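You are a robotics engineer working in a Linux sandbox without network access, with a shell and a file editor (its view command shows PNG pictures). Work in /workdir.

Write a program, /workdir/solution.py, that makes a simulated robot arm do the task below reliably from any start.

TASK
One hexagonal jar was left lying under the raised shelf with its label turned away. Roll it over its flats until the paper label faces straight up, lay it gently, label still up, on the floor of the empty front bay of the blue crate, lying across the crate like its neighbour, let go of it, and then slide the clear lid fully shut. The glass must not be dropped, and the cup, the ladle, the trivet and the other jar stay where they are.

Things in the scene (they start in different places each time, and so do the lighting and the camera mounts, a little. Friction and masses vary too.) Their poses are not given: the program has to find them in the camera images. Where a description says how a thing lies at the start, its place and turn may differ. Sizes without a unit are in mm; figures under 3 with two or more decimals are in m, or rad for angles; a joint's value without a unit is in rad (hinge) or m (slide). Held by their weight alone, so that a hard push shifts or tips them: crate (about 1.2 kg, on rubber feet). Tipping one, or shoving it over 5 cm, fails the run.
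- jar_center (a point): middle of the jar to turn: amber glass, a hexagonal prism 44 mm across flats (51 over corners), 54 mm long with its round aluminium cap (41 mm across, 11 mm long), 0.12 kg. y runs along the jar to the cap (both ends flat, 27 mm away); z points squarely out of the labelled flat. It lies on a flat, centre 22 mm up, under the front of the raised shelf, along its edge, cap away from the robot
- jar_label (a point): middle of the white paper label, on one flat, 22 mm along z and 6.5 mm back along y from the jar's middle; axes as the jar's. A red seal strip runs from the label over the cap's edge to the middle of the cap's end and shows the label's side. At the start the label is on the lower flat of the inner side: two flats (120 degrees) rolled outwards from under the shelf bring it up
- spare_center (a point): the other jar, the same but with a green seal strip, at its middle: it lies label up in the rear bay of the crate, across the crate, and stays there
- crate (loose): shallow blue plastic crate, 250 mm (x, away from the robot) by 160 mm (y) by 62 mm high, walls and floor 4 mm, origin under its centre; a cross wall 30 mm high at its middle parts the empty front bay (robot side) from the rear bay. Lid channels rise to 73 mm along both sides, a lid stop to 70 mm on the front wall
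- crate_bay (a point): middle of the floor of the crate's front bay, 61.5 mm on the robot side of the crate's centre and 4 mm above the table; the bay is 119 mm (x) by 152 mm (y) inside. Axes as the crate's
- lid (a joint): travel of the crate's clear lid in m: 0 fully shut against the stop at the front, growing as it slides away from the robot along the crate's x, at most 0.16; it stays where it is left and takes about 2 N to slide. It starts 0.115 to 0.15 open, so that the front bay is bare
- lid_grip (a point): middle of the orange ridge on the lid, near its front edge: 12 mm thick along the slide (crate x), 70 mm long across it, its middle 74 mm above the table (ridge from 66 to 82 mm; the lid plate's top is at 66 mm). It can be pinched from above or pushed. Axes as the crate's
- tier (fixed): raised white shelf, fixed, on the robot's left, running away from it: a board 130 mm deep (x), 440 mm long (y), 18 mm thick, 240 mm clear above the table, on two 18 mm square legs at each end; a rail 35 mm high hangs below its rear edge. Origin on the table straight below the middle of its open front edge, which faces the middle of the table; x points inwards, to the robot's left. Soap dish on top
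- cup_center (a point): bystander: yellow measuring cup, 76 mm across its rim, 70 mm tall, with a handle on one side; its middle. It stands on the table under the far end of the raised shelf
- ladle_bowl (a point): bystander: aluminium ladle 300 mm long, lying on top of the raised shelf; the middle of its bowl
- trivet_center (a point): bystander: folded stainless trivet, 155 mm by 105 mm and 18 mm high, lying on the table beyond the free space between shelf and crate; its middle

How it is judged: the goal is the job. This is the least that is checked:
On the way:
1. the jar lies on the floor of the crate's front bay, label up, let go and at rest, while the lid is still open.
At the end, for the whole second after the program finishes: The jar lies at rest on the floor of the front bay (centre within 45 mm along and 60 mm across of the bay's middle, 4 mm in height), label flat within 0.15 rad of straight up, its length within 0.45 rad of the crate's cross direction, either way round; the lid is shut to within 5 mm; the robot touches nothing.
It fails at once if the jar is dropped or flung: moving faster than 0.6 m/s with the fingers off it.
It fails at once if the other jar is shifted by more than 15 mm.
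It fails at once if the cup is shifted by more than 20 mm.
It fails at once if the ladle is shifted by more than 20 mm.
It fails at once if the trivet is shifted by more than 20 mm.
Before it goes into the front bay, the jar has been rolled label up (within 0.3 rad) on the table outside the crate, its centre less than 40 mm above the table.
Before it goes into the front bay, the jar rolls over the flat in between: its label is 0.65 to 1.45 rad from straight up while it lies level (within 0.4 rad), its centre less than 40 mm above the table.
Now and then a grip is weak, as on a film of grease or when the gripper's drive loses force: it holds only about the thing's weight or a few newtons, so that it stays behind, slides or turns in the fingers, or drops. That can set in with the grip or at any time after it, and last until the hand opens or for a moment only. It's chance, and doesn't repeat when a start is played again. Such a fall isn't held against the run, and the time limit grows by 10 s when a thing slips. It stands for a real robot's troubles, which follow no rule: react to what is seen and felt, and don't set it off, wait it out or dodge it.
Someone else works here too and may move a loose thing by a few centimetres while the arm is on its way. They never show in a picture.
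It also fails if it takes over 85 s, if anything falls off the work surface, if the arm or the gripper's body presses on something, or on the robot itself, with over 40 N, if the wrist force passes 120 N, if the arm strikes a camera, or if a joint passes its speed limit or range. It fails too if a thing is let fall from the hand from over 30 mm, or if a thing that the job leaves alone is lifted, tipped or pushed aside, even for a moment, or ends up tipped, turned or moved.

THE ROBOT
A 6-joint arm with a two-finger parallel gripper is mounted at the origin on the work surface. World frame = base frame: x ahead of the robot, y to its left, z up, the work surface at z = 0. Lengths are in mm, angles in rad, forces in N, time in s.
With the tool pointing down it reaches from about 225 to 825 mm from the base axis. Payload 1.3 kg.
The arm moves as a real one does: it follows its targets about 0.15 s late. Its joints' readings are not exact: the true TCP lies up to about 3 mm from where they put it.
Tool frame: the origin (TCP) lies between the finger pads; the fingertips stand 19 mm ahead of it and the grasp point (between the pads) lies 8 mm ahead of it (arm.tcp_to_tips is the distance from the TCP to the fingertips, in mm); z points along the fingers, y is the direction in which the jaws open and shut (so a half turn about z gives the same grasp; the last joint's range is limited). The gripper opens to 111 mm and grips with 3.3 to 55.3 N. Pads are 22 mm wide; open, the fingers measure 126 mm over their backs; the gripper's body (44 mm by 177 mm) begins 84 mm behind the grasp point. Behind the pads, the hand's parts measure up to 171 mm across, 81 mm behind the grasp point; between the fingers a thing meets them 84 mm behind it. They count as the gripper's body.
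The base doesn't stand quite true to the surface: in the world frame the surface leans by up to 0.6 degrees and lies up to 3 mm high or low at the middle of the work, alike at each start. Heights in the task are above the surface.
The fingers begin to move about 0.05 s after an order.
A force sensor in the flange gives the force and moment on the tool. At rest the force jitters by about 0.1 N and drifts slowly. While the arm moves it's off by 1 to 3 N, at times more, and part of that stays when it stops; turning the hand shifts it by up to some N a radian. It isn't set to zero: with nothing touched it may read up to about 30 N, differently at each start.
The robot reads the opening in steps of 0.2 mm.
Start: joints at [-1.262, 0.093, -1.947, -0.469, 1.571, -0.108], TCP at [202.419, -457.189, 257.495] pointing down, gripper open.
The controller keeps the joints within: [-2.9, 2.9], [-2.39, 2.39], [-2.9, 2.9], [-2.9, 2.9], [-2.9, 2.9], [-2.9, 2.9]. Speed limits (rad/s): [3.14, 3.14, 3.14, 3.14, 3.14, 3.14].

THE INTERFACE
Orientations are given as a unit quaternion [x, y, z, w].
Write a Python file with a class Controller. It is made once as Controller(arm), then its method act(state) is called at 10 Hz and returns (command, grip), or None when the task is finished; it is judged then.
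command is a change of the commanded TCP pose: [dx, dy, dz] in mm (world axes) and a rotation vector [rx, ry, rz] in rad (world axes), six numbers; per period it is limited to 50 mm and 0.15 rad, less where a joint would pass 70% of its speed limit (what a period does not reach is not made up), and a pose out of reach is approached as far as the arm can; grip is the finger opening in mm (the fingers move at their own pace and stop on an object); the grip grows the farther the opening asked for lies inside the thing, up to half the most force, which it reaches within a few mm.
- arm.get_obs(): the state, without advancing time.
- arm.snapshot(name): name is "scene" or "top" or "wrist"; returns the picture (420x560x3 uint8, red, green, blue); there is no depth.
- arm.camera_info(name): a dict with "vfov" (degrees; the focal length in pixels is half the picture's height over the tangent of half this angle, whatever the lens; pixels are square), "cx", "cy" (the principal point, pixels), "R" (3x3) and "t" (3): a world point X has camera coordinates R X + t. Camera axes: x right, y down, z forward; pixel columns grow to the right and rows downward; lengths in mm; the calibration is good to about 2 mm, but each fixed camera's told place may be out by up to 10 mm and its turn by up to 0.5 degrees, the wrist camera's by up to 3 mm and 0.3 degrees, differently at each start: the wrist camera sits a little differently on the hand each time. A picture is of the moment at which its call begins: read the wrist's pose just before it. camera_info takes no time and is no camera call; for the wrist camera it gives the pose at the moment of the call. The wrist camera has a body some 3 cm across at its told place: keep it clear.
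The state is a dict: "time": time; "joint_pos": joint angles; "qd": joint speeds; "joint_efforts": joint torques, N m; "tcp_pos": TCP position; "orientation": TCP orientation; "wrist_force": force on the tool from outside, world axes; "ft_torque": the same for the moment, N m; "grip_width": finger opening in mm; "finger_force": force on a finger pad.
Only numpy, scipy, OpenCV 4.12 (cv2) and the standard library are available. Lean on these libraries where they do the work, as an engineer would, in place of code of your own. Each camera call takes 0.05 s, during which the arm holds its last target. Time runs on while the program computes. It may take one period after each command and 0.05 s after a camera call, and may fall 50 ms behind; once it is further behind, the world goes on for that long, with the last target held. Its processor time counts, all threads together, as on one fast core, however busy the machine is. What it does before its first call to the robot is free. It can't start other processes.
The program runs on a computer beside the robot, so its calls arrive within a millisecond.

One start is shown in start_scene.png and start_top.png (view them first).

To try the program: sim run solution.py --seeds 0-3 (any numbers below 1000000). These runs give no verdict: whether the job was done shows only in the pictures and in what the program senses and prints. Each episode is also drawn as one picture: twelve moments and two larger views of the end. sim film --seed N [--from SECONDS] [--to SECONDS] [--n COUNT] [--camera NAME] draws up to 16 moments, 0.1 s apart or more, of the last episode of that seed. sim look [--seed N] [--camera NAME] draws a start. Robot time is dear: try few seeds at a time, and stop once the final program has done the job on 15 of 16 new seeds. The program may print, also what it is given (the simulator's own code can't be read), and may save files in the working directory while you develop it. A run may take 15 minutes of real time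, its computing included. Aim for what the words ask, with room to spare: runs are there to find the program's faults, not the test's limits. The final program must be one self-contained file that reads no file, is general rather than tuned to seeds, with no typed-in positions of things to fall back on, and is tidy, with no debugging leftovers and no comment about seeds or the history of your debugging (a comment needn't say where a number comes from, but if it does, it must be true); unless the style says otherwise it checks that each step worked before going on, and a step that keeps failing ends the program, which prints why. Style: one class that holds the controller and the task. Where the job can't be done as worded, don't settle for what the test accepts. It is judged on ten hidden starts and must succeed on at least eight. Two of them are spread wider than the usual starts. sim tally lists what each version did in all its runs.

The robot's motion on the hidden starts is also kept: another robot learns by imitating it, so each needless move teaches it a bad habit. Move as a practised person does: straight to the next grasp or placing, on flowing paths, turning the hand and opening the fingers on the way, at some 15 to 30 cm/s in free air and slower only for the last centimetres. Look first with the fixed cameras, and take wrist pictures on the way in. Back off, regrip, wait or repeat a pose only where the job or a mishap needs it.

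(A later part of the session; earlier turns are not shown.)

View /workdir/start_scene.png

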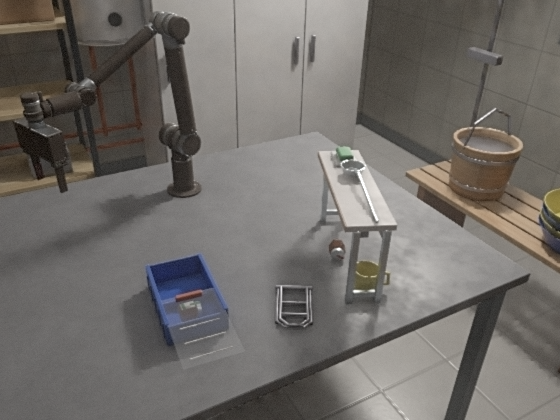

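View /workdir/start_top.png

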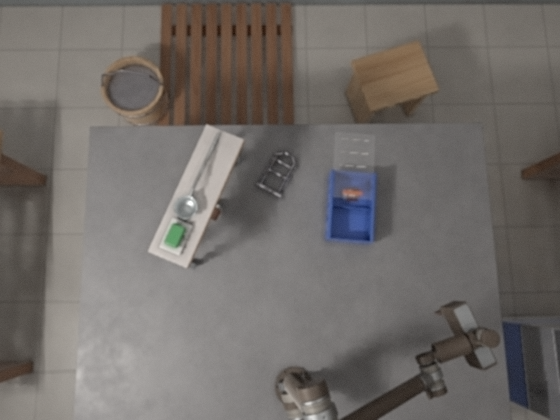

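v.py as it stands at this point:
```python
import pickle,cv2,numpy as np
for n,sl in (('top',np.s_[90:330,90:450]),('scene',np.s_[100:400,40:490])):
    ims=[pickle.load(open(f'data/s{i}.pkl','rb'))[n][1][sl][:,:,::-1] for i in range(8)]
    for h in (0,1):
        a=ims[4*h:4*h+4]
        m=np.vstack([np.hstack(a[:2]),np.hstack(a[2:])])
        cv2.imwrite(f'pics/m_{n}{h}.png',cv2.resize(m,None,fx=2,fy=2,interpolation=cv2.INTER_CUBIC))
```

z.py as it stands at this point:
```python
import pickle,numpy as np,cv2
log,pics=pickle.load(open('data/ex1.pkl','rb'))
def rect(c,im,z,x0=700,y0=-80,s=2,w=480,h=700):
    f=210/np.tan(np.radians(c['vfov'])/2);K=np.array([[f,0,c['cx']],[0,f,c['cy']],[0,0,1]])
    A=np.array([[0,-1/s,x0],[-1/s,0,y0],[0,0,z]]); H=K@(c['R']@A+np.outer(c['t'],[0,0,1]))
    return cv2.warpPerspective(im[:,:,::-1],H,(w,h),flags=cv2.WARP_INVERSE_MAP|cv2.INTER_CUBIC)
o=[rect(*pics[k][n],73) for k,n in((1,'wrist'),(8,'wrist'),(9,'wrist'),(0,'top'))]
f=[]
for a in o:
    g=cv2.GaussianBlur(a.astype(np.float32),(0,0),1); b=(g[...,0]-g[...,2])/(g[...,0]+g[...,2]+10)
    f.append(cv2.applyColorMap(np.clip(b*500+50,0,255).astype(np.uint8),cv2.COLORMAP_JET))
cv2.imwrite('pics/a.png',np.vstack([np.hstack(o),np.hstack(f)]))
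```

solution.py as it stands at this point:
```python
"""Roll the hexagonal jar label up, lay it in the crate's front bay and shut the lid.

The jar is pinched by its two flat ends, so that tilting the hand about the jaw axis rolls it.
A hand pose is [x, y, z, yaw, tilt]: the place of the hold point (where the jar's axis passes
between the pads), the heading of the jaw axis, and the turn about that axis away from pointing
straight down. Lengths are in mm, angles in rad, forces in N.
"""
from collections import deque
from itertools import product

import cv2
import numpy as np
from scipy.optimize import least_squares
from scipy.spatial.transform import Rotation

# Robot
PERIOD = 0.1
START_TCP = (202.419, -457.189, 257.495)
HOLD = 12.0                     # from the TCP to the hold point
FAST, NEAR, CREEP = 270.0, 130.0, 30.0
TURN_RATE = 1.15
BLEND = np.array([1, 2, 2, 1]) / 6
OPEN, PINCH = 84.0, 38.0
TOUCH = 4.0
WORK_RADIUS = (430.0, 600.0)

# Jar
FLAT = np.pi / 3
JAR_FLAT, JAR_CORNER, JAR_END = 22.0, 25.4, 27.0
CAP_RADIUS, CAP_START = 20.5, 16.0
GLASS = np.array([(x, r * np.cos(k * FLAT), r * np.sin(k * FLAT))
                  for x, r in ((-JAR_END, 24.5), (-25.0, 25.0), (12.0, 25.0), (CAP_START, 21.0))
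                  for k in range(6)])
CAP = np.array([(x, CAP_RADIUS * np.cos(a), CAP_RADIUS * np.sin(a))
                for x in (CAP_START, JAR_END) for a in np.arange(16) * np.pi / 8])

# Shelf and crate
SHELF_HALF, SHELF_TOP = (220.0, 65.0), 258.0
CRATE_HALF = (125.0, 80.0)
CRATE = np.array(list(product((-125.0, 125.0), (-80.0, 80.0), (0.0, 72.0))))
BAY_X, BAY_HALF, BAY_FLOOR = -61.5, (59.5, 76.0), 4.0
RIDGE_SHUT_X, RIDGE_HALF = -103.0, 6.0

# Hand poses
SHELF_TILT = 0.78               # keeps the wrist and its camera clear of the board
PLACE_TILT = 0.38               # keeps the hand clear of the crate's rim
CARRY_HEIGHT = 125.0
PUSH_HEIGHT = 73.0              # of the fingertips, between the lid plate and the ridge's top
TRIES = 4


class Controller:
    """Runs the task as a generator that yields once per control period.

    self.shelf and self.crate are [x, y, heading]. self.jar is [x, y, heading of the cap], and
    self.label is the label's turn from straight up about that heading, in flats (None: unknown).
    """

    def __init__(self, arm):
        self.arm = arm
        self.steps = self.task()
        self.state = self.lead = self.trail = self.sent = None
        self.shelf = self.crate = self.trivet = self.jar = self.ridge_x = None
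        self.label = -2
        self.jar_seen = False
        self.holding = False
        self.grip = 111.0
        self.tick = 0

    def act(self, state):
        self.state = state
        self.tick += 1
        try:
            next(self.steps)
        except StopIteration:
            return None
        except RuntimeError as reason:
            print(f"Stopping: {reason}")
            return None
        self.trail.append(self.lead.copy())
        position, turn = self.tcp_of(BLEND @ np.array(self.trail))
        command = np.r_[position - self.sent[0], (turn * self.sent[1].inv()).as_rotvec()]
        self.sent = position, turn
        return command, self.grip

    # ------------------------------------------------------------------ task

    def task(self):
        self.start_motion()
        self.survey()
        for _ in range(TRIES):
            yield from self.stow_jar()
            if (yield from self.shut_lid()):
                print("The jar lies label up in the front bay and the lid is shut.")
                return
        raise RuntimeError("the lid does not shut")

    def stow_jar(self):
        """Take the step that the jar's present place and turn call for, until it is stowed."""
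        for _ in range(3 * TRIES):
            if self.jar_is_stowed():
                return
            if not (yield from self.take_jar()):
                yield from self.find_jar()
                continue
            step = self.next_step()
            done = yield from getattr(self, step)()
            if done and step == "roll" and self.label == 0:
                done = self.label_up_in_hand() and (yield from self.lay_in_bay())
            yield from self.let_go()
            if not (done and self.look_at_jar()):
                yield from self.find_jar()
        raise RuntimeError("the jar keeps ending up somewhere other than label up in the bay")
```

```bash
cd /workdir; cat > solution.py <<'E'
"""Roll the hexagonal jar label up, lay it in the crate's front bay and shut the lid.

The jar is pinched by its two flat ends, so that tilting the hand about the jaw axis rolls it.
A hand pose is [x, y, z, yaw, tilt]: the place of the hold point (where the jar's axis passes
between the pads), the heading of the jaw axis, and the turn about that axis away from pointing
straight down. Lengths are in mm, angles in rad, forces in N, times in s.
"""
from collections import deque
from itertools import product

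import cv2
import numpy as np
from scipy.optimize import least_squares
from scipy.spatial.transform import Rotation

# Robot
PERIOD = 0.1
START_TCP = (202.419, -457.189, 257.495)
HOLD = 12.0                             # from the TCP to the hold point
WRIST_BACK, WRIST_LINK, WRIST_OFFSET = 217.0, 158.0, 54.0
# Balls (x, y, z, radius) about the hold point, in tool axes: jar, camera, wrist and gripper body
HAND = np.array([(0, 0, 0, 26), (0, -40, 0, 14), (0, 40, 0, 14), (81, 0, -158, 18),
                 (0, 0, -WRIST_BACK, 35), (0, 0, -250, 32),
                 *product((-22, 22), (-88, 0, 88), (-85, -170), (0,))], float)
FAST, NEAR, CREEP = 270.0, 130.0, 30.0
TURN_RATE = 1.2
BLEND = np.array([1, 2, 2, 1]) / 6      # smooths the lead pose into the commanded one
OPEN, PINCH = 84.0, 38.0
TOUCH = 4.0

# Jar
FLAT = np.pi / 3
JAR_FLAT, JAR_CORNER, JAR_END = 22.0, 25.4, 27.0
CAP_RADIUS, CAP_START = 20.5, 16.0
GLASS = np.array([(x, r * np.cos(k * FLAT), r * np.sin(k * FLAT)) for k in range(6)
                  for x, r in ((-JAR_END, 24.5), (-25.0, 25.2), (12.0, 25.2), (CAP_START, 21.0))])
CAP = np.array([(x, CAP_RADIUS * np.cos(a), CAP_RADIUS * np.sin(a))
                for x in (CAP_START, JAR_END) for a in np.arange(16) * np.pi / 8])

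# Shelf, trivet and crate
SHELF_HALF, SHELF_TOP = (220.0, 65.0), 258.0
TRIVET_RADIUS, TRIVET_TOP = 95.0, 18.0
CRATE_HALF = (125.0, 80.0)
CRATE = np.array(list(product((-125.0, 125.0), (-80.0, 80.0), (0.0, 72.0))))
BAY_X, BAY_MOUTH_HALF, BAY_FLOOR = -61.5, (57.0, 70.0), 4.0
LID_TRAVEL, RIDGE_SHUT_X, RIDGE_HALF, RIDGE_TOP = 160.0, -103.0, 6.0, 82.0

# Hand poses
SHELF_TILT = 0.78                       # keeps the wrist and its camera clear of the board
SHELF_ZONE = 135.0                      # nearer the shelf than this the hand must lean
PLACE_TILT = 0.38                       # keeps the hand clear of the crate's rim
CARRY_HEIGHT = 122.0
PUSH_HEIGHT = 73.0                      # of the fingertips: between lid plate and ridge top

MAX_GRASPS, MAX_PUSHES = 14, 3


class Controller:
    """Runs the task as a generator that yields once per control period.

    shelf, crate and jar are frames [x, y, heading]; the jar's heading points to its cap. label is
    the label's turn from straight up about that heading, in flats, or None if it is not known.
    """

    def __init__(self, arm):
        self.arm = arm
        self.steps = self.task()
        self.state = self.lead = self.trail = self.sent = None
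        self.shelf = self.trivet = self.crate = self.ridge_x = self.jar = None
        self.label = -2
        self.jar_seen = False
        self.held_turn = None           # the jar's heading less the hand's yaw while it is held
        self.grip = 111.0
        self.tick = 0

    def act(self, state):
        self.state = state
        self.tick += 1
        try:
            next(self.steps)
        except StopIteration:
            return None
        except RuntimeError as reason:
            self.say(f"Stopping: {reason}.")
            return None
        self.trail.append(self.lead.copy())
        pose = BLEND @ np.array(self.trail)
        axes = self.tool_axes(pose)
        tcp = pose[:3] - HOLD * axes[:, 2]
        turn = Rotation.from_matrix(axes @ self.sent[1].T).as_rotvec()
        command = np.r_[tcp - self.sent[0], turn]
        self.sent = tcp, axes
        return command, self.grip

    def say(self, text):
        print(f"{self.state['time']:5.1f} s  {text}")

    # ------------------------------------------------------------------ the task

    def task(self):
        self.lead = np.r_[np.subtract(START_TCP, (0, 0, HOLD)), self.hand_pose()[3], 0.0]
        self.trail = deque([self.lead.copy()] * len(BLEND), maxlen=len(BLEND))
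        self.sent = np.array(START_TCP), self.tool_axes(self.lead)
        self.survey()
        yield from self.stow_jar()
        yield from self.shut_lid()

    def stow_jar(self):
        """Take the step that the jar's place and turn call for, until it lies right in the bay."""
        for _ in range(MAX_GRASPS):
            step = yield from self.take_jar()
            if step == "shift":
                yield from self.shift_to_free_ground()
            elif step == "roll":
                if (yield from self.roll()) and self.label == 0 and self.label_is_up_in_hand():
                    step = "lay"
            if step == "lay":
                yield from self.lay_in_bay()
            yield from self.let_go()
            if not (self.jar_seen and self.look_at_jar()):
                yield from self.find_jar()
            if self.jar_is_stowed():
                self.say("The jar lies label up in the front bay.")
                return
        raise RuntimeError("the jar keeps ending up other than label up in the front bay")

    def take_jar(self):
        """Go to the jar, watching it, and pinch it. Returns the step it is held for, or None."""
        while True:
            label = self.label
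            step, yaw, tilt, opening = self.plan_grasp()
            turn = self.jar[2] - yaw

            def grasp():
                return np.r_[self.jar[:2], self.jar_height(self.jar), self.jar[2] - turn, tilt]

            self.grip = opening
            gap = grasp() - self.lead
            if np.linalg.norm(gap[:3]) > 20 or abs(gap[3]) > 0.3:
                if not (yield from self.approach(grasp)):
                    return None
            yield from self.move(grasp, NEAR)
            self.look_at_jar(label_only=True)
            if self.label in (label, None):
                break
        yield from self.settle()
        self.grip = PINCH
        yield from self.wait_for_fingers()
        self.held_turn = turn
        return None if self.jar_slipped() else step

    def approach(self, grasp):
        """Bring the open hand to just before the grasp pose, correcting it from wrist pictures."""
        def watch():
            if self.tick % 3 == 0:
                self.look_at_jar()

        if self.near_shelf(self.jar):
            if np.linalg.norm(grasp()[:2] - self.lead[:2]) > 400:
                yield from self.move(self.swing_over(grasp() + self.outwards(130, 70)))
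            yield from self.move(lambda: grasp() + self.outwards(130, 70), watch=watch)
            if not (self.jar_seen or self.look_at_jar()):
                return False
            yield from self.move(lambda: grasp() + self.outwards(45, 10), NEAR, watch)
        else:
            yield from self.rise()
            yield from self.move(lambda: self.at_height(grasp(), CARRY_HEIGHT), watch=watch)
            yield from self.settle(8.0)
            yield from self.move(lambda: grasp() + (0, 0, 45, 0, 0), NEAR, watch)
        return self.look_at_jar()

    def shift_to_free_ground(self):
        """Carry the jar to where the hand has room to roll it, and set it down."""
        x, y, yaw = self.choose_rolling_ground()
        rest = np.array([x, y, JAR_FLAT, yaw, self.lead[4]])
        if self.near_shelf(self.lead):
            path = [self.lead + self.outwards(60, 18), rest + (0, 0, 22, 0, 0)]
        else:
            path = [*self.way_up(), self.at_height(rest, CARRY_HEIGHT)]
        for pose in path:
            if not (yield from self.move(pose, watch=self.jar_slipped)):
                return
        yield from self.set_down(rest)

    def roll(self):
        """Roll the held jar over its lower edge onto the next flat. True if it is still held."""
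        sense, _ = self.next_roll(self.lead[3])
        start, unloaded = self.lead.copy(), self.state["wrist_force"][2]
        relief = 0.0
        for angle in np.linspace(0, sense * FLAT, 12)[1:]:
            if self.state["wrist_force"][2] - unloaded > 2 * TOUCH:
                relief += 0.7
            self.lead = self.rolled(start, angle) + (0, 0, relief, 0, 0)
            yield
        yield from self.settle()
        if self.jar_slipped():
            return False
        if self.label is not None:
            self.label = self.wrap(self.label + sense * round(np.cos(self.held_turn)), 6)
        return True

    def lay_in_bay(self):
        """Carry the jar over the crate's side and set it down across the front bay."""
        tilt = self.lead[4]

        def rest():
            x, y = self.to_world(self.crate, (BAY_X, 0.0))
            return np.array([x, y, BAY_FLOOR + JAR_FLAT, self.crate[2] - np.pi / 2, tilt])

        def watch():
            if self.tick % 3 == 0 and np.linalg.norm(rest()[:2] - self.lead[:2]) < 130:
                self.look_at_crate("wrist")
            return self.jar_slipped()

        for pose in (*self.way_up(rest()), lambda: self.at_height(rest(), CARRY_HEIGHT)):
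            if not (yield from self.move(pose, watch=watch)):
                return
        for _ in range(MAX_PUSHES):
            yield from self.settle(22.0)
            seen = self.look_at_crate("wrist") or self.look_at_crate("top")
            if seen and np.linalg.norm(rest()[:2] - self.lead[:2]) < 8:
                break
            yield from self.move(self.at_height(rest(), CARRY_HEIGHT), NEAR)
        yield from self.set_down(rest())

    def set_down(self, rest):
        """Lower the held jar until the surface is felt."""
        unloaded = deque([self.state["wrist_force"][2]], maxlen=5)

        def stop():
            force = self.state["wrist_force"][2]
            above = self.hand_pose()[2] - rest[2]
            if force - np.median(unloaded) > (TOUCH if above < 12 else 2 * TOUCH):
                return True
            if above > 6:
                unloaded.append(force)
            return self.jar_slipped()

        if ((yield from self.move(rest + (0, 0, 7, 0, 0), NEAR, stop))
                and (yield from self.move(rest - (0, 0, 7, 0, 0), CREEP, stop))):
            yield from self.settle(watch=stop)
        self.halt()

    def let_go(self):
        """Open the fingers; the jar is expected where they left it."""
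        if self.held_turn is not None:
            pose = self.hand_pose()
            self.jar = np.r_[pose[:2], pose[3] + self.held_turn]
            self.held_turn = None
        inside = self.in_crate(self.lead) and self.lead[2] < CARRY_HEIGHT / 2
        self.grip = min(OPEN, self.state["grip_width"] + 22) if inside else OPEN
        yield from self.wait_for_fingers()

    def find_jar(self):
        """Search for a jar that is not where it was expected."""
        self.jar_seen = False
        for camera in (None, "scene", "top"):
            place = self.jar[:2] if camera is None else self.spot_jar(camera, self.jar[:2], 500)
            if place is None:
                continue
            if self.near_shelf(place):
                view = np.r_[place, JAR_FLAT, self.shelf[2], SHELF_TILT] + self.outwards(130, 70)
            else:
                yield from self.rise()
                view = np.r_[place, CARRY_HEIGHT + 20, self.lead[3], 0.1]
            yield from self.move(view)
            yield from self.settle(5.0)
            self.jar[:2] = place
            if self.look_at_jar():
                return
        raise RuntimeError("the jar cannot be found lying on the table or in the front bay")

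    def shut_lid(self):
        """Pull the lid's ridge to its stop with the sides of the fingertips."""
        def at(x, lift=0.0):
            height = PUSH_HEIGHT + self.arm.tcp_to_tips - HOLD + lift
            return np.r_[self.to_world(self.crate, (x, 0.0)), height, self.crate[2] - np.pi / 2, 0]

        def watch():
            if self.tick % 3 == 0:
                self.look_at_crate("wrist")

        def resistance():
            return self.state["wrist_force"][:2] @ (np.cos(self.crate[2]), np.sin(self.crate[2]))

        touching = RIDGE_HALF + 11.0
        yield from self.rise()
        for _ in range(MAX_PUSHES):
            self.grip = 36.0
            yield from self.move(lambda: at(self.ridge_x + touching + 14, 35), watch=watch)
            yield from self.move(at(self.ridge_x + touching + 18), NEAR)
            yield from self.settle(10.0)
            sliding = deque([resistance()], maxlen=5)

            def blocked():
                if resistance() - np.median(sliding) > 1.5 * TOUCH:
                    return True
                if self.to_local(self.crate, self.hand_pose())[0] > RIDGE_SHUT_X + touching + 8:
                    sliding.append(resistance())

            if ((yield from self.move(at(RIDGE_SHUT_X + touching + 6), NEAR, blocked))
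                    and (yield from self.move(at(RIDGE_SHUT_X + touching - 8), CREEP, blocked))):
                yield from self.settle(watch=blocked)
            self.halt()
            stop_x = self.to_local(self.crate, self.lead)[0]
            yield from self.move(at(stop_x + 8, 18), NEAR)
            yield from self.move(at(stop_x - 10, 70))
            yield from self.settle(5.0)
            self.ridge_x = None
            if not (self.look_at_crate("wrist") and self.ridge_x is not None):
                self.look_at_crate("top")
            if self.ridge_x is None:
                raise RuntimeError("the lid's ridge cannot be seen")
            if self.ridge_x - RIDGE_SHUT_X < 3.0:
                self.say("The lid is shut.")
                return
        raise RuntimeError("the lid does not shut")

    # ------------------------------------------------------------------ checks

    def jar_slipped(self):
        """True, and the hand stops, if the fingers have closed past the jar's size."""
        if self.held_turn is not None and self.state["grip_width"] < PINCH + 4:
            self.say("The jar is not in the fingers.")
            self.halt()
            self.jar, self.held_turn, self.jar_seen = self.hand_pose()[[0, 1, 3]], None, False
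            if not self.near_shelf(self.jar):
                self.label = None
        return self.held_turn is None

    def label_is_up_in_hand(self):
        view = self.take_view("wrist")
        pose = self.hand_pose()
        turns = np.arange(-1.2, 1.21, 0.05)
        jar = np.r_[pose[:2], pose[3] + self.held_turn]
        scores = np.nan_to_num([self.seal_score(view, jar, pose[2], turn) for turn in turns])
        return scores.max() > 0.5 and abs(turns[scores > 0.8 * scores.max()].mean()) < 0.35

    def jar_is_stowed(self):
        x, y = self.to_local(self.crate, self.jar)
        skew = self.wrap(self.jar[2] - self.crate[2] - np.pi / 2, np.pi)
        return self.label == 0 and abs(x - BAY_X) < 38 and abs(y) < 52 and abs(skew) < 0.3

    # ------------------------------------------------------------------ planning

    def plan_grasp(self):
        """The next step ("shift", "roll" or "lay") and the yaw, tilt and opening to grasp with."""
        if self.near_shelf(self.jar):
            yaw = self.shelf[2] + self.wrap(self.jar[2] - self.shelf[2], np.pi / 2)
            return "shift", yaw, SHELF_TILT, OPEN
        by_ends, across = (self.wrap(self.jar[2] + turn + np.pi / 4, np.pi) - np.pi / 4
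                           for turn in (0, np.pi / 2))
        if self.label != 0:
            sense, tilt = self.next_roll(by_ends)
            start = np.r_[self.jar[:2], JAR_FLAT, by_ends, tilt]
            if self.clearance(np.array([start, self.rolled(start, sense * FLAT)])).min() > 5:
                return "roll", by_ends, tilt, OPEN
        options = [(by_ends, OPEN), (by_ends, 68.0), (across, 76.0), (across, 62.0)]
        yaw, opening = max(options, key=lambda option: min(self.finger_room(*option), 4.0))
        return "lay" if self.label == 0 and yaw == by_ends else "shift", yaw, 0.0, opening

    def next_roll(self, yaw):
        """Sense of the next roll about the jaw axis, and the tilt to start it from."""
        label = -3 if self.label is None else self.label * round(np.cos(self.jar[2] - yaw))
        if label in (1, 2):
            return -1, FLAT - 0.3
        return 1, (PLACE_TILT - FLAT if label == -1 else -0.45)

    def choose_rolling_ground(self):
        """The place and yaw with room for two rolls that lies most nearly on the way to the bay."""
        radius, bearing, yaw = np.array(list(product(
            np.arange(380, 641, 20), np.arange(-0.5, 0.71, 0.04), (0, -0.4, -0.8, -1.2)))).T
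        places = radius[:, None] * np.c_[np.cos(bearing), np.sin(bearing)]
        rest = np.c_[places, np.full_like(yaw, JAR_FLAT), self.shelf[2] + yaw, np.zeros_like(yaw)]
        once = self.rolled(rest, FLAT)
        twice = self.rolled(once, FLAT)
        room = np.min([self.clearance(np.c_[poses[:, :4], np.full_like(yaw, tilt)])
                       for poses, tilt in ((rest, self.lead[4]), (rest, -0.45), (once, FLAT - 0.45),
                                           (once, PLACE_TILT - FLAT), (twice, PLACE_TILT))], axis=0)
        bay = self.to_world(self.crate, (BAY_X, 0.0))
        way = (np.linalg.norm(places - self.lead[:2], axis=1)
               + np.linalg.norm(twice[:, :2] - bay, axis=1))
        cost = way + 30 * np.abs(yaw + 0.4) + 10 * np.maximum(0, 45 - room)
        return rest[np.argmin(cost), [0, 1, 3]]

    def clearance(self, poses):
        """For each pose, how far hand and wrist keep from shelf, crate, trivet and robot base."""
        axes = self.tool_axes(poses)
        balls = poses[:, None, :3] + np.einsum("nij,kj->nki", axes, HAND[:, :3])
        wrist = poses[:, :3] - WRIST_BACK * axes[..., 2]
        pan = (np.arctan2(wrist[:, 1], wrist[:, 0])
               - np.arctan2(WRIST_OFFSET, np.linalg.norm(wrist[:, :2], axis=1)))
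        link = np.cross(axes[..., 2], np.c_[-np.sin(pan), np.cos(pan), np.zeros_like(pan)])
        forearm_end = wrist - WRIST_LINK * link / np.linalg.norm(link, axis=1, keepdims=True)
        balls = np.concatenate([balls, forearm_end[:, None]], axis=1)
        with_lid = np.r_[self.to_world(self.crate, (LID_TRAVEL / 2, 0.0)), self.crate[2]]
        crate = self.box_distance(with_lid, np.add(CRATE_HALF, (LID_TRAVEL / 2, 0)), balls)
        trivet = np.linalg.norm(balls[..., :2] - self.trivet, axis=-1) - TRIVET_RADIUS
        gaps = np.min([self.box_distance(self.shelf, SHELF_HALF, balls) - 10,
                       np.maximum(crate, balls[..., 2] - RIDGE_TOP),
                       np.maximum(trivet, balls[..., 2] - TRIVET_TOP),
                       np.linalg.norm(balls[..., :2], axis=-1) - 100], axis=0)
        return np.minimum((gaps - np.r_[HAND[:, 3], 45.0]).min(axis=1), forearm_end[:, 2] - 50)

    def finger_room(self, yaw, opening):
        """Gap between the crate's walls and open fingers that come straight down on the jar."""
        reach = opening / 2 + 7.5
        corners = self.to_world(np.r_[self.jar[:2], yaw], list(product((-reach, reach), (-11, 11))))
        if self.in_crate(self.jar):
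            bay = np.r_[self.to_world(self.crate, (BAY_X, 0.0)), self.crate[2]]
            return -self.box_distance(bay, BAY_MOUTH_HALF, corners).max()
        return self.box_distance(self.crate, CRATE_HALF, corners).min()

    def swing_over(self, goal):
        """A pose part of the way to goal that keeps a long move high and away from the base."""
        pose = self.lead + 0.65 * (goal - self.lead)
        pose[:2] *= max(1.0, 400 / np.linalg.norm(pose[:2]))
        return self.at_height(pose, max(pose[2], CARRY_HEIGHT + 40))

    def way_up(self, towards=None):
        """Poses that lift the held jar to carrying height, clear of the crate's rim."""
        pose = self.lead.copy()
        if self.in_crate(pose):
            pose[:2] = (pose[:2] + self.to_world(self.crate, (BAY_X, 0.0))) / 2
            return [pose + (0, 0, 12, 0, 0), self.at_height(pose, CARRY_HEIGHT)]
        if towards is not None:
            free = max(0.0, self.box_distance(self.crate, CRATE_HALF, pose) - 90)
            pose += (towards - pose) * free / np.linalg.norm((towards - pose)[:2])
        return [self.at_height(pose, CARRY_HEIGHT)]

    def outwards(self, distance, lift):
        """Change of pose away from the shelf's front edge and up."""
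        heading = self.shelf[2]
        return np.array([distance * np.sin(heading), -distance * np.cos(heading), lift, 0, 0])

    def near_shelf(self, place):
        return self.box_distance(self.shelf, SHELF_HALF, place) < SHELF_ZONE

    def in_crate(self, place):
        return self.box_distance(self.crate, CRATE_HALF, place) < 0

    def jar_height(self, place):
        return JAR_FLAT + BAY_FLOOR * self.in_crate(place)

    # ------------------------------------------------------------------ motion

    def move(self, goal, speed=FAST, watch=None):
        """Lead the hand straight to goal, a pose or a function giving one.

        Moves that follow each other blend. Returns False as soon as watch() is true.
        """
        periods = 2
        while periods > 1:
            gap = (goal() if callable(goal) else goal) - self.lead
            duration = max(np.linalg.norm(gap[:3]) / speed, np.linalg.norm(gap[3:]) / TURN_RATE)
            periods = max(1, round(duration / PERIOD + 0.35))
            self.lead = self.lead + gap / periods
            yield
            if watch and watch():
                return False
        return True

    def settle(self, tolerance=3.0, watch=None):
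        """Let the arm catch up with the lead pose."""
        for _ in range(7):
            gap = self.hand_pose() - self.lead
            if max(np.linalg.norm(gap[:3]), 80 * np.linalg.norm(gap[3:])) < tolerance:
                return
            yield
            if watch and watch():
                return

    def rise(self):
        """Lift the empty hand to carrying height, backing out from the shelf first if need be."""
        depth = SHELF_ZONE - self.box_distance(self.shelf, SHELF_HALF, self.lead)
        if depth > 0:
            yield from self.move(self.lead + self.outwards(depth, 10))
        if self.lead[2] < CARRY_HEIGHT:
            yield from self.move(self.at_height(self.lead, CARRY_HEIGHT))

    def halt(self):
        """Stop where the hand is now."""
        self.lead = self.hand_pose()
        self.trail.extend([self.lead.copy()] * len(BLEND))

    def wait_for_fingers(self):
        for waited in range(12):
            before = self.state["grip_width"]
            yield
            width = self.state["grip_width"]
            if abs(width - self.grip) < 6 or (waited > 0 and abs(width - before) < 1.5):
                return

    def hand_pose(self):
        axes = Rotation.from_quat(self.state["orientation"]).as_matrix()
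        yaw = self.wrap(np.arctan2(axes[1, 1], axes[0, 1]) + np.pi / 3) - np.pi / 3
        return np.r_[self.state["tcp_pos"] + HOLD * axes[:, 2], yaw,
                     np.arctan2(axes[2, 0], -axes[2, 2])]

    # ------------------------------------------------------------------ finding things

    def survey(self):
        """Locate everything with the fixed cameras."""
        top = self.take_view("top")
        self.shelf = self.locate_shelf(top)
        if not self.locate_crate(top) or self.ridge_x is None:
            raise RuntimeError("the crate and its lid cannot be seen")
        self.trivet = self.locate_trivet(top)
        under_edge = self.to_world(self.shelf, (0.0, JAR_CORNER - SHELF_HALF[1]))
        place = self.spot_jar("scene", under_edge, 190)
        self.jar = np.r_[under_edge if place is None else place, self.shelf[2]]

    def locate_shelf(self, view):
        """Match the bright board's rectangle in a plan view at its height."""
        plan, places = self.plan_view(view, SHELF_TOP)
        brightness = np.log(plan.mean(axis=2) + 10)
        offsets = np.stack(np.meshgrid(*[np.arange(-255.0, 256, 5)] * 2, indexing="ij"), axis=-1)

        def match(heading):
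            edge = self.box_distance((0, 0, heading), SHELF_HALF, offsets)
            band = -np.clip(edge / 5, -1, 1) * (np.abs(edge) < 20)
            band[band > 0] *= -band[band < 0].sum() / band[band > 0].sum()
            score = cv2.filter2D(brightness, -1, band) * (places[..., 1] > 0)
            return score.max(), np.r_[places.reshape(-1, 2)[score.argmax()], heading]

        _, rough = max(map(match, np.arange(-0.8, 0.81, 0.1)), key=lambda found: found[0])
        _, shelf = max(map(match, rough[2] + np.arange(-0.06, 0.07, 0.02)), key=lambda f: f[0])
        return shelf

    def locate_trivet(self, view):
        """The patch with the most thin grey bars between shelf and crate."""
        plan, places = self.plan_view(view, TRIVET_TOP / 2)
        grey = plan.mean(axis=2).astype(np.uint8)
        bars = cv2.absdiff(grey, cv2.medianBlur(grey, 11)).astype(np.float32)
        coloured = cv2.dilate(np.uint8(np.ptp(plan, axis=2) > 0.22 * grey), np.ones((9, 9))) > 0
        between = ((self.to_local(self.shelf, places)[..., 1] < -SHELF_HALF[1] - 20)
                   & (self.to_local(self.crate, places)[..., 1] > CRATE_HALF[1] + 15)
                   & (np.linalg.norm(places, axis=-1) > 300))
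        score = cv2.blur(np.maximum(bars - 5, 0) * (between & ~coloured), (27, 27))
        return places.reshape(-1, 2)[cv2.GaussianBlur(score, (0, 0), 4).argmax()]

    def look_at_crate(self, camera):
        return self.locate_crate(self.take_view(camera))

    def locate_crate(self, view):
        """Fit the crate to the blue outline, then find the lid's orange ridge in it."""
        blue = (self.chroma(view, 2, 0) > 0.13) & ~view["hidden"]
        count, parts, stats, _ = cv2.connectedComponentsWithStats(np.uint8(blue))
        mask = np.zeros_like(blue)
        start = self.crate
        for part in 1 + np.argsort(-stats[1:, cv2.CC_STAT_AREA])[:6]:
            if stats[part, cv2.CC_STAT_AREA] < 150:
                break
            pixels = np.argwhere(parts == part)[::7, ::-1]
            middle = self.back_project(view, pixels, 60.0).mean(axis=0)
            if start is None and np.linalg.norm(middle) < 850 and middle[0] > 0:
                start = np.r_[middle, 0.0]
            if start is not None and np.linalg.norm(middle - start[:2]) < 190:
                mask |= parts == part
        edge = self.outline(view, mask)
        if len(edge) < 30:
            return False
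        crate, error = self.fit_outline(view, edge, CRATE, 0.0, start)
        if error > 2.5:
            return False
        self.crate = crate
        orange = (self.chroma(view, 0, 1) > 0.09) & (self.chroma(view, 1, 2) > 0.09)
        pixels = np.argwhere(orange & ~view["hidden"] & (view["image"][..., 0] > 90))[:, ::-1]
        spots = self.to_local(crate, self.back_project(view, pixels, RIDGE_TOP - 5))
        spots = spots[(np.abs(spots) < (CRATE_HALF[0], 40)).all(axis=1)]
        if len(spots) > 10:
            middle = np.median(spots[:, 0])
            ridge = spots[np.abs(spots[:, 0] - middle) < 12]
            if len(ridge) > 10 and np.ptp(ridge[:, 1]) > 55:
                self.ridge_x = np.median(ridge[:, 0])
        return True

    def amber_blobs(self, view, near, reach):
        """Masks and places of jar-sized amber patches within reach of a place, nearest first."""
        warmth = self.chroma(view, 0, 1)
        amber = (warmth > 0.025) & (self.chroma(view, 1, 2) < 2 * warmth + 0.03) & ~view["hidden"]
        amber = cv2.morphologyEx(np.uint8(amber), cv2.MORPH_OPEN, np.ones((3, 3)))
        count, parts, stats, middles = cv2.connectedComponentsWithStats(amber)
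        places = self.back_project(view, middles, JAR_FLAT)
        ranges = np.linalg.norm(np.c_[places, np.full(count, JAR_FLAT)] - view["origin"], axis=1)
        areas = stats[:, cv2.CC_STAT_AREA] * (ranges / view["focal"]) ** 2
        in_crate = self.to_local(self.crate, places)
        under_lid = (in_crate[:, 0] > -10) & (np.abs(in_crate[:, 1]) < CRATE_HALF[1])
        distances = np.linalg.norm(places - near, axis=1)
        slim = stats[:, 2:4].max(axis=1) * ranges / view["focal"] > 110
        fitting = (areas > 500) & (areas < 4500) & (distances < reach) & ~under_lid & ~slim
        return [(parts == part, places[part]) for part in np.argsort(distances)
                if part > 0 and fitting[part]]

    def spot_jar(self, camera, near, reach):
        blobs = self.amber_blobs(self.take_view(camera), near, reach)
        return blobs[0][1] if blobs else None

    def look_at_jar(self, label_only=False):
        """Update the jar's frame and label from a wrist picture. True if the jar is seen."""
        view = self.take_view("wrist")
        if not label_only and not self.locate_jar(view):
            return False
        height = self.jar_height(self.jar)
        scores = {flats: self.seal_score(view, self.jar, height, flats * FLAT)
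                  for flats in range(-3, 3)}
        best = max(scores, key=lambda flats: np.nan_to_num(scores[flats]))
        if scores[best] > 0.5:
            self.label = best
        elif self.label is not None and scores[self.label] < 0.1:
            self.label = None
        return True

    def locate_jar(self, view):
        """Fit the glass to an amber outline; if its heading is open, the cap's edges decide."""
        seal = cv2.dilate(np.uint8(view["seal"]), np.ones((5, 5))) > 0
        for mask, place in self.amber_blobs(view, self.jar[:2], 120 if self.jar_seen else 300)[:2]:
            edge = self.outline(view, mask & ~seal)
            if len(edge) < 20:
                continue
            height = self.jar_height(place)
            turns = [0.0] if self.jar_seen or self.label is not None else np.arange(8) * np.pi / 4
            fits = [self.fit_outline(view, edge, GLASS, height, np.r_[place, self.jar[2] + turn])
                    for turn in turns]
            least = min(error for _, error in fits)
            if least < 2.0:
                self.jar = max((jar for jar, error in fits if error < 1.5 * least + 0.3),
                               key=lambda jar: self.cap_score(view, jar, height))
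                self.jar_seen = True
                return True
        return False

    def cap_score(self, view, jar, height):
        """How sharp the picture's edges are along the outline that the cap would have."""
        grey = view["image"].mean(axis=2)
        edges = cv2.morphologyEx(grey, cv2.MORPH_GRADIENT, np.ones((5, 5))) * ~view["hidden"]
        pixels = self.project(view, self.place(CAP[CAP[:, 0] == JAR_END], jar, height))
        return np.median(self.sample(edges, pixels))

    def seal_score(self, view, jar, height, turn):
        """Share of red along the seal strip if the label had this turn; nan if it faces away."""
        normal = np.array([0.0, -np.sin(turn), np.cos(turn)])
        strip = [(x, 0, 0) + normal * (JAR_FLAT if x < CAP_START else CAP_RADIUS)
                 for x in np.linspace(6, 23, 8)]
        points = self.place(np.array(strip), jar, height)
        sight = view["origin"] - points.mean(axis=0)
        if self.place(normal[None], (0, 0, jar[2]), 0.0)[0] @ sight < 0.3 * np.linalg.norm(sight):
            return np.nan
        red = cv2.dilate(np.uint8(view["seal"]), np.ones((13, 13)))
        return self.sample(red, self.project(view, points)).mean()

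    # ------------------------------------------------------------------ pictures

    def take_view(self, camera):
        """A smoothed picture with its camera model and the pixels that the hand hides."""
        info, state = self.arm.camera_info(camera), self.arm.get_obs()
        image = cv2.GaussianBlur(self.arm.snapshot(camera).astype(np.float32), (0, 0), 0.9)
        rotation, shift = np.array(info["R"]), np.array(info["t"])
        view = {"image": image, "R": rotation, "t": shift, "origin": -rotation.T @ shift,
                "focal": image.shape[0] / 2 / np.tan(np.radians(info["vfov"]) / 2),
                "centre": np.array([info["cx"], info["cy"]])}
        hidden = np.ones(image.shape[:2], np.uint8)
        hidden[2:-2, 2:-2] = 0
        if camera == "wrist":
            axes = Rotation.from_quat(state["orientation"]).as_matrix()
            half = state["grip_width"] / 2
            boxes = [((-15, 15), (side * (half - 4), side * (half + 14)), (-75, 23))
                     for side in (-1, 1)] + [((-26, 26), (-90, 90), (-90, -70))]
            for box in boxes:
                corners = self.project(view, state["tcp_pos"] + list(product(*box)) @ axes.T)
                cv2.fillConvexPoly(hidden, cv2.convexHull(np.int32(corners)), 1)
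        view["hidden"] = hidden > 0
        view["seal"] = (self.chroma(view, 0, 1) > 0.27) & ~view["hidden"] & (image[..., 0] > 80)
        return view

    @staticmethod
    def chroma(view, first, second):
        """Relative excess of one colour channel over another, less that of the grey table."""
        a, b = view["image"][..., first], view["image"][..., second]
        excess = (a - b) / (a + b + 10)
        sparse = view["image"][::8, ::8]
        grey = np.ptp(sparse, axis=2) < 0.15 * sparse.mean(axis=2)
        return excess - (np.median(excess[::8, ::8][grey]) if grey.any() else 0.0)

    def plan_view(self, view, height):
        """The picture resampled on a level 5 mm grid over the robot's reach, and that grid."""
        places = np.stack(np.meshgrid(np.arange(50.0, 1001, 5), np.arange(-500.0, 751, 5),
                                      indexing="ij"), axis=-1)
        pixels = self.project(view, np.dstack([places, np.full(places.shape[:2], height)]))
        return cv2.remap(view["image"], np.float32(pixels), None, cv2.INTER_LINEAR,
                         borderMode=cv2.BORDER_REPLICATE), places

    @staticmethod
    def outline(view, mask):
        """Border pixels of a mask that lie on its convex hull and touch nothing hidden."""
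        contours, _ = cv2.findContours(np.uint8(mask), cv2.RETR_EXTERNAL, cv2.CHAIN_APPROX_NONE)
        if not contours:
            return np.empty((0, 2))
        border = np.concatenate(contours)[:, 0]
        border = border[::1 + len(border) // 500]
        cut = cv2.dilate(np.uint8(view["hidden"]), np.ones((7, 7)))[border[:, 1], border[:, 0]] > 0
        border = border.astype(float)
        return border[(Controller.hull_distance(border, border) > -2.5) & ~cut]

    def fit_outline(self, view, edge, model, height, start):
        """The frame at which a convex model's outline best fits edge, and the error in pixels."""
        def residuals(frame):
            gaps = self.hull_distance(self.project(view, self.place(model, frame, height)), edge)
            return np.r_[gaps, 0.02 * (frame[:2] - start[:2])]

        fit = least_squares(residuals, start, loss="soft_l1", x_scale=(1, 1, 0.02), ftol=1e-3,
                            max_nfev=25)
        return fit.x, np.abs(fit.fun).mean()

    @staticmethod
    def hull_distance(corners, points):
        """Signed distance of points from the convex hull of corners, negative inside."""
        hull = corners[cv2.convexHull(np.float32(corners), returnPoints=False)[:, 0]]
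        sides = np.roll(hull, -1, axis=0) - hull
        normals = sides[:, ::-1] * (1, -1) / (np.linalg.norm(sides, axis=1, keepdims=True) + 1e-9)
        return (points @ normals.T - (hull * normals).sum(axis=1)).max(axis=1)

    @staticmethod
    def sample(image, pixels):
        columns, rows = np.clip(np.int32(np.round(pixels)), 0, np.subtract(image.shape[::-1], 1)).T
        return image[rows, columns]

    @staticmethod
    def project(view, points):
        seen = points @ view["R"].T + view["t"]
        return view["centre"] + view["focal"] * seen[..., :2] / np.maximum(seen[..., 2:], 1.0)

    @staticmethod
    def back_project(view, pixels, height):
        rays = np.c_[(pixels - view["centre"]) / view["focal"], np.ones(len(pixels))] @ view["R"]
        reach = (height - view["origin"][2]) / np.minimum(rays[:, 2:], -1e-3)
        return view["origin"][:2] + rays[:, :2] * reach

    # ------------------------------------------------------------------ geometry

    @staticmethod
    def tool_axes(pose):
        yaw, tilt = pose[..., 3], pose[..., 4]
        jaw = np.stack([np.cos(yaw), np.sin(yaw), np.zeros_like(yaw)], axis=-1)
        ahead = np.stack([-np.sin(yaw) * np.sin(tilt), np.cos(yaw) * np.sin(tilt), -np.cos(tilt)],
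                         axis=-1)
        return np.stack([np.cross(jaw, ahead), jaw, ahead], axis=-1)

    @staticmethod
    def rolled(pose, angle):
        """The hand's pose once the held jar has turned by angle, at most a flat, on its edge."""
        lean = abs(angle) - FLAT / 2
        travel = np.sign(angle) * JAR_CORNER * (0.5 + np.sin(lean))
        yaw = pose[..., 3]
        lift = JAR_CORNER * (np.cos(lean) - np.cos(FLAT / 2))
        change = np.broadcast_arrays(travel * np.sin(yaw), -travel * np.cos(yaw), lift, 0.0, angle)
        return pose + np.stack(change, axis=-1)

    @staticmethod
    def at_height(pose, height):
        return np.r_[pose[:2], height, pose[3:]]

    @staticmethod
    def wrap(value, period=2 * np.pi):
        return value - period * int(np.floor(value / period + 0.5))

    @staticmethod
    def to_world(frame, points):
        c, s = np.cos(frame[2]), np.sin(frame[2])
        return np.asarray(points)[..., :2] @ [[c, s], [-s, c]] + frame[:2]

    @staticmethod
    def to_local(frame, points):
        c, s = np.cos(frame[2]), np.sin(frame[2])
        return (np.asarray(points)[..., :2] - frame[:2]) @ [[c, -s], [s, c]]

    def place(self, model, frame, height):
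        return np.c_[self.to_world(frame, model), model[:, 2] + height]

    def box_distance(self, frame, half, points):
        """Signed distance in plan from a rectangle, negative inside."""
        beyond = np.abs(self.to_local(frame, points)) - half
        return np.linalg.norm(np.maximum(beyond, 0), axis=-1) + np.minimum(beyond.max(axis=-1), 0)
E
cat > off.py <<'E'
import pickle,numpy as np,cv2,time,sys
from solution import *
np.set_printoptions(precision=2,suppress=True,linewidth=200)
class Arm:
    tcp_to_tips=19
    def __init__(s,d): s.d=d
    def camera_info(s,n): return s.d[n][0]
    def snapshot(s,n): return s.d[n][1]
    def get_obs(s): return s.d['st']
if __name__=='__main__':
  o=[]
  for i in range(8):
    d=pickle.load(open(f'data/s{i}.pkl','rb')); c=Controller(Arm(d)); c.state=d['st']
    t=time.process_time(); c.survey(); t=time.process_time()-t
    c.lead=np.r_[c.jar[:2],22,c.jar[2],.78]; t2=time.process_time(); g=c.choose_rolling_ground(); t2=time.process_time()-t2
    print(i,'shelf',c.shelf,'crate',c.crate,'ridge %.1f'%c.ridge_x,'triv',c.trivet,'jar',c.jar,c.to_local(c.shelf,c.jar),'stage',g,'%.2f %.2f'%(t,t2))
    v=c.take_view('top'); im=d['top'][1][:,:,::-1].copy()
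    def poly(P): cv2.polylines(im,[cv2.convexHull(np.int32(np.round(c.project(v,P))))],True,(0,0,255))
    poly(c.place(CRATE,c.crate,0)); poly(c.place(np.array(list(product((-220,220),(-65,65),(0,)))),c.shelf,258))
    poly(c.place(GLASS,g,22)); poly(c.place(GLASS,c.jar,22)); poly(c.place(GLASS*.2,np.r_[c.trivet,0],9))
    o.append(im[90:330,90:450])
  cv2.imwrite('pics/a.png',cv2.resize(np.vstack([np.hstack(o[:4]),np.hstack(o[4:])]),None,fx=1.3,fy=1.3))
E
python3 off.py
```

View /workdir/pics/a.png

```text
Traceback (most recent call last):
  File "/workdir/off.py", line 14, in <module>
    t=time.process_time(); c.survey(); t=time.process_time()-t
                           ~~~~~~~~^^
  File "/workdir/solution.py", line 507, in survey
    raise RuntimeError("the crate and its lid cannot be seen")
RuntimeError: the crate and its lid cannot be seen
```

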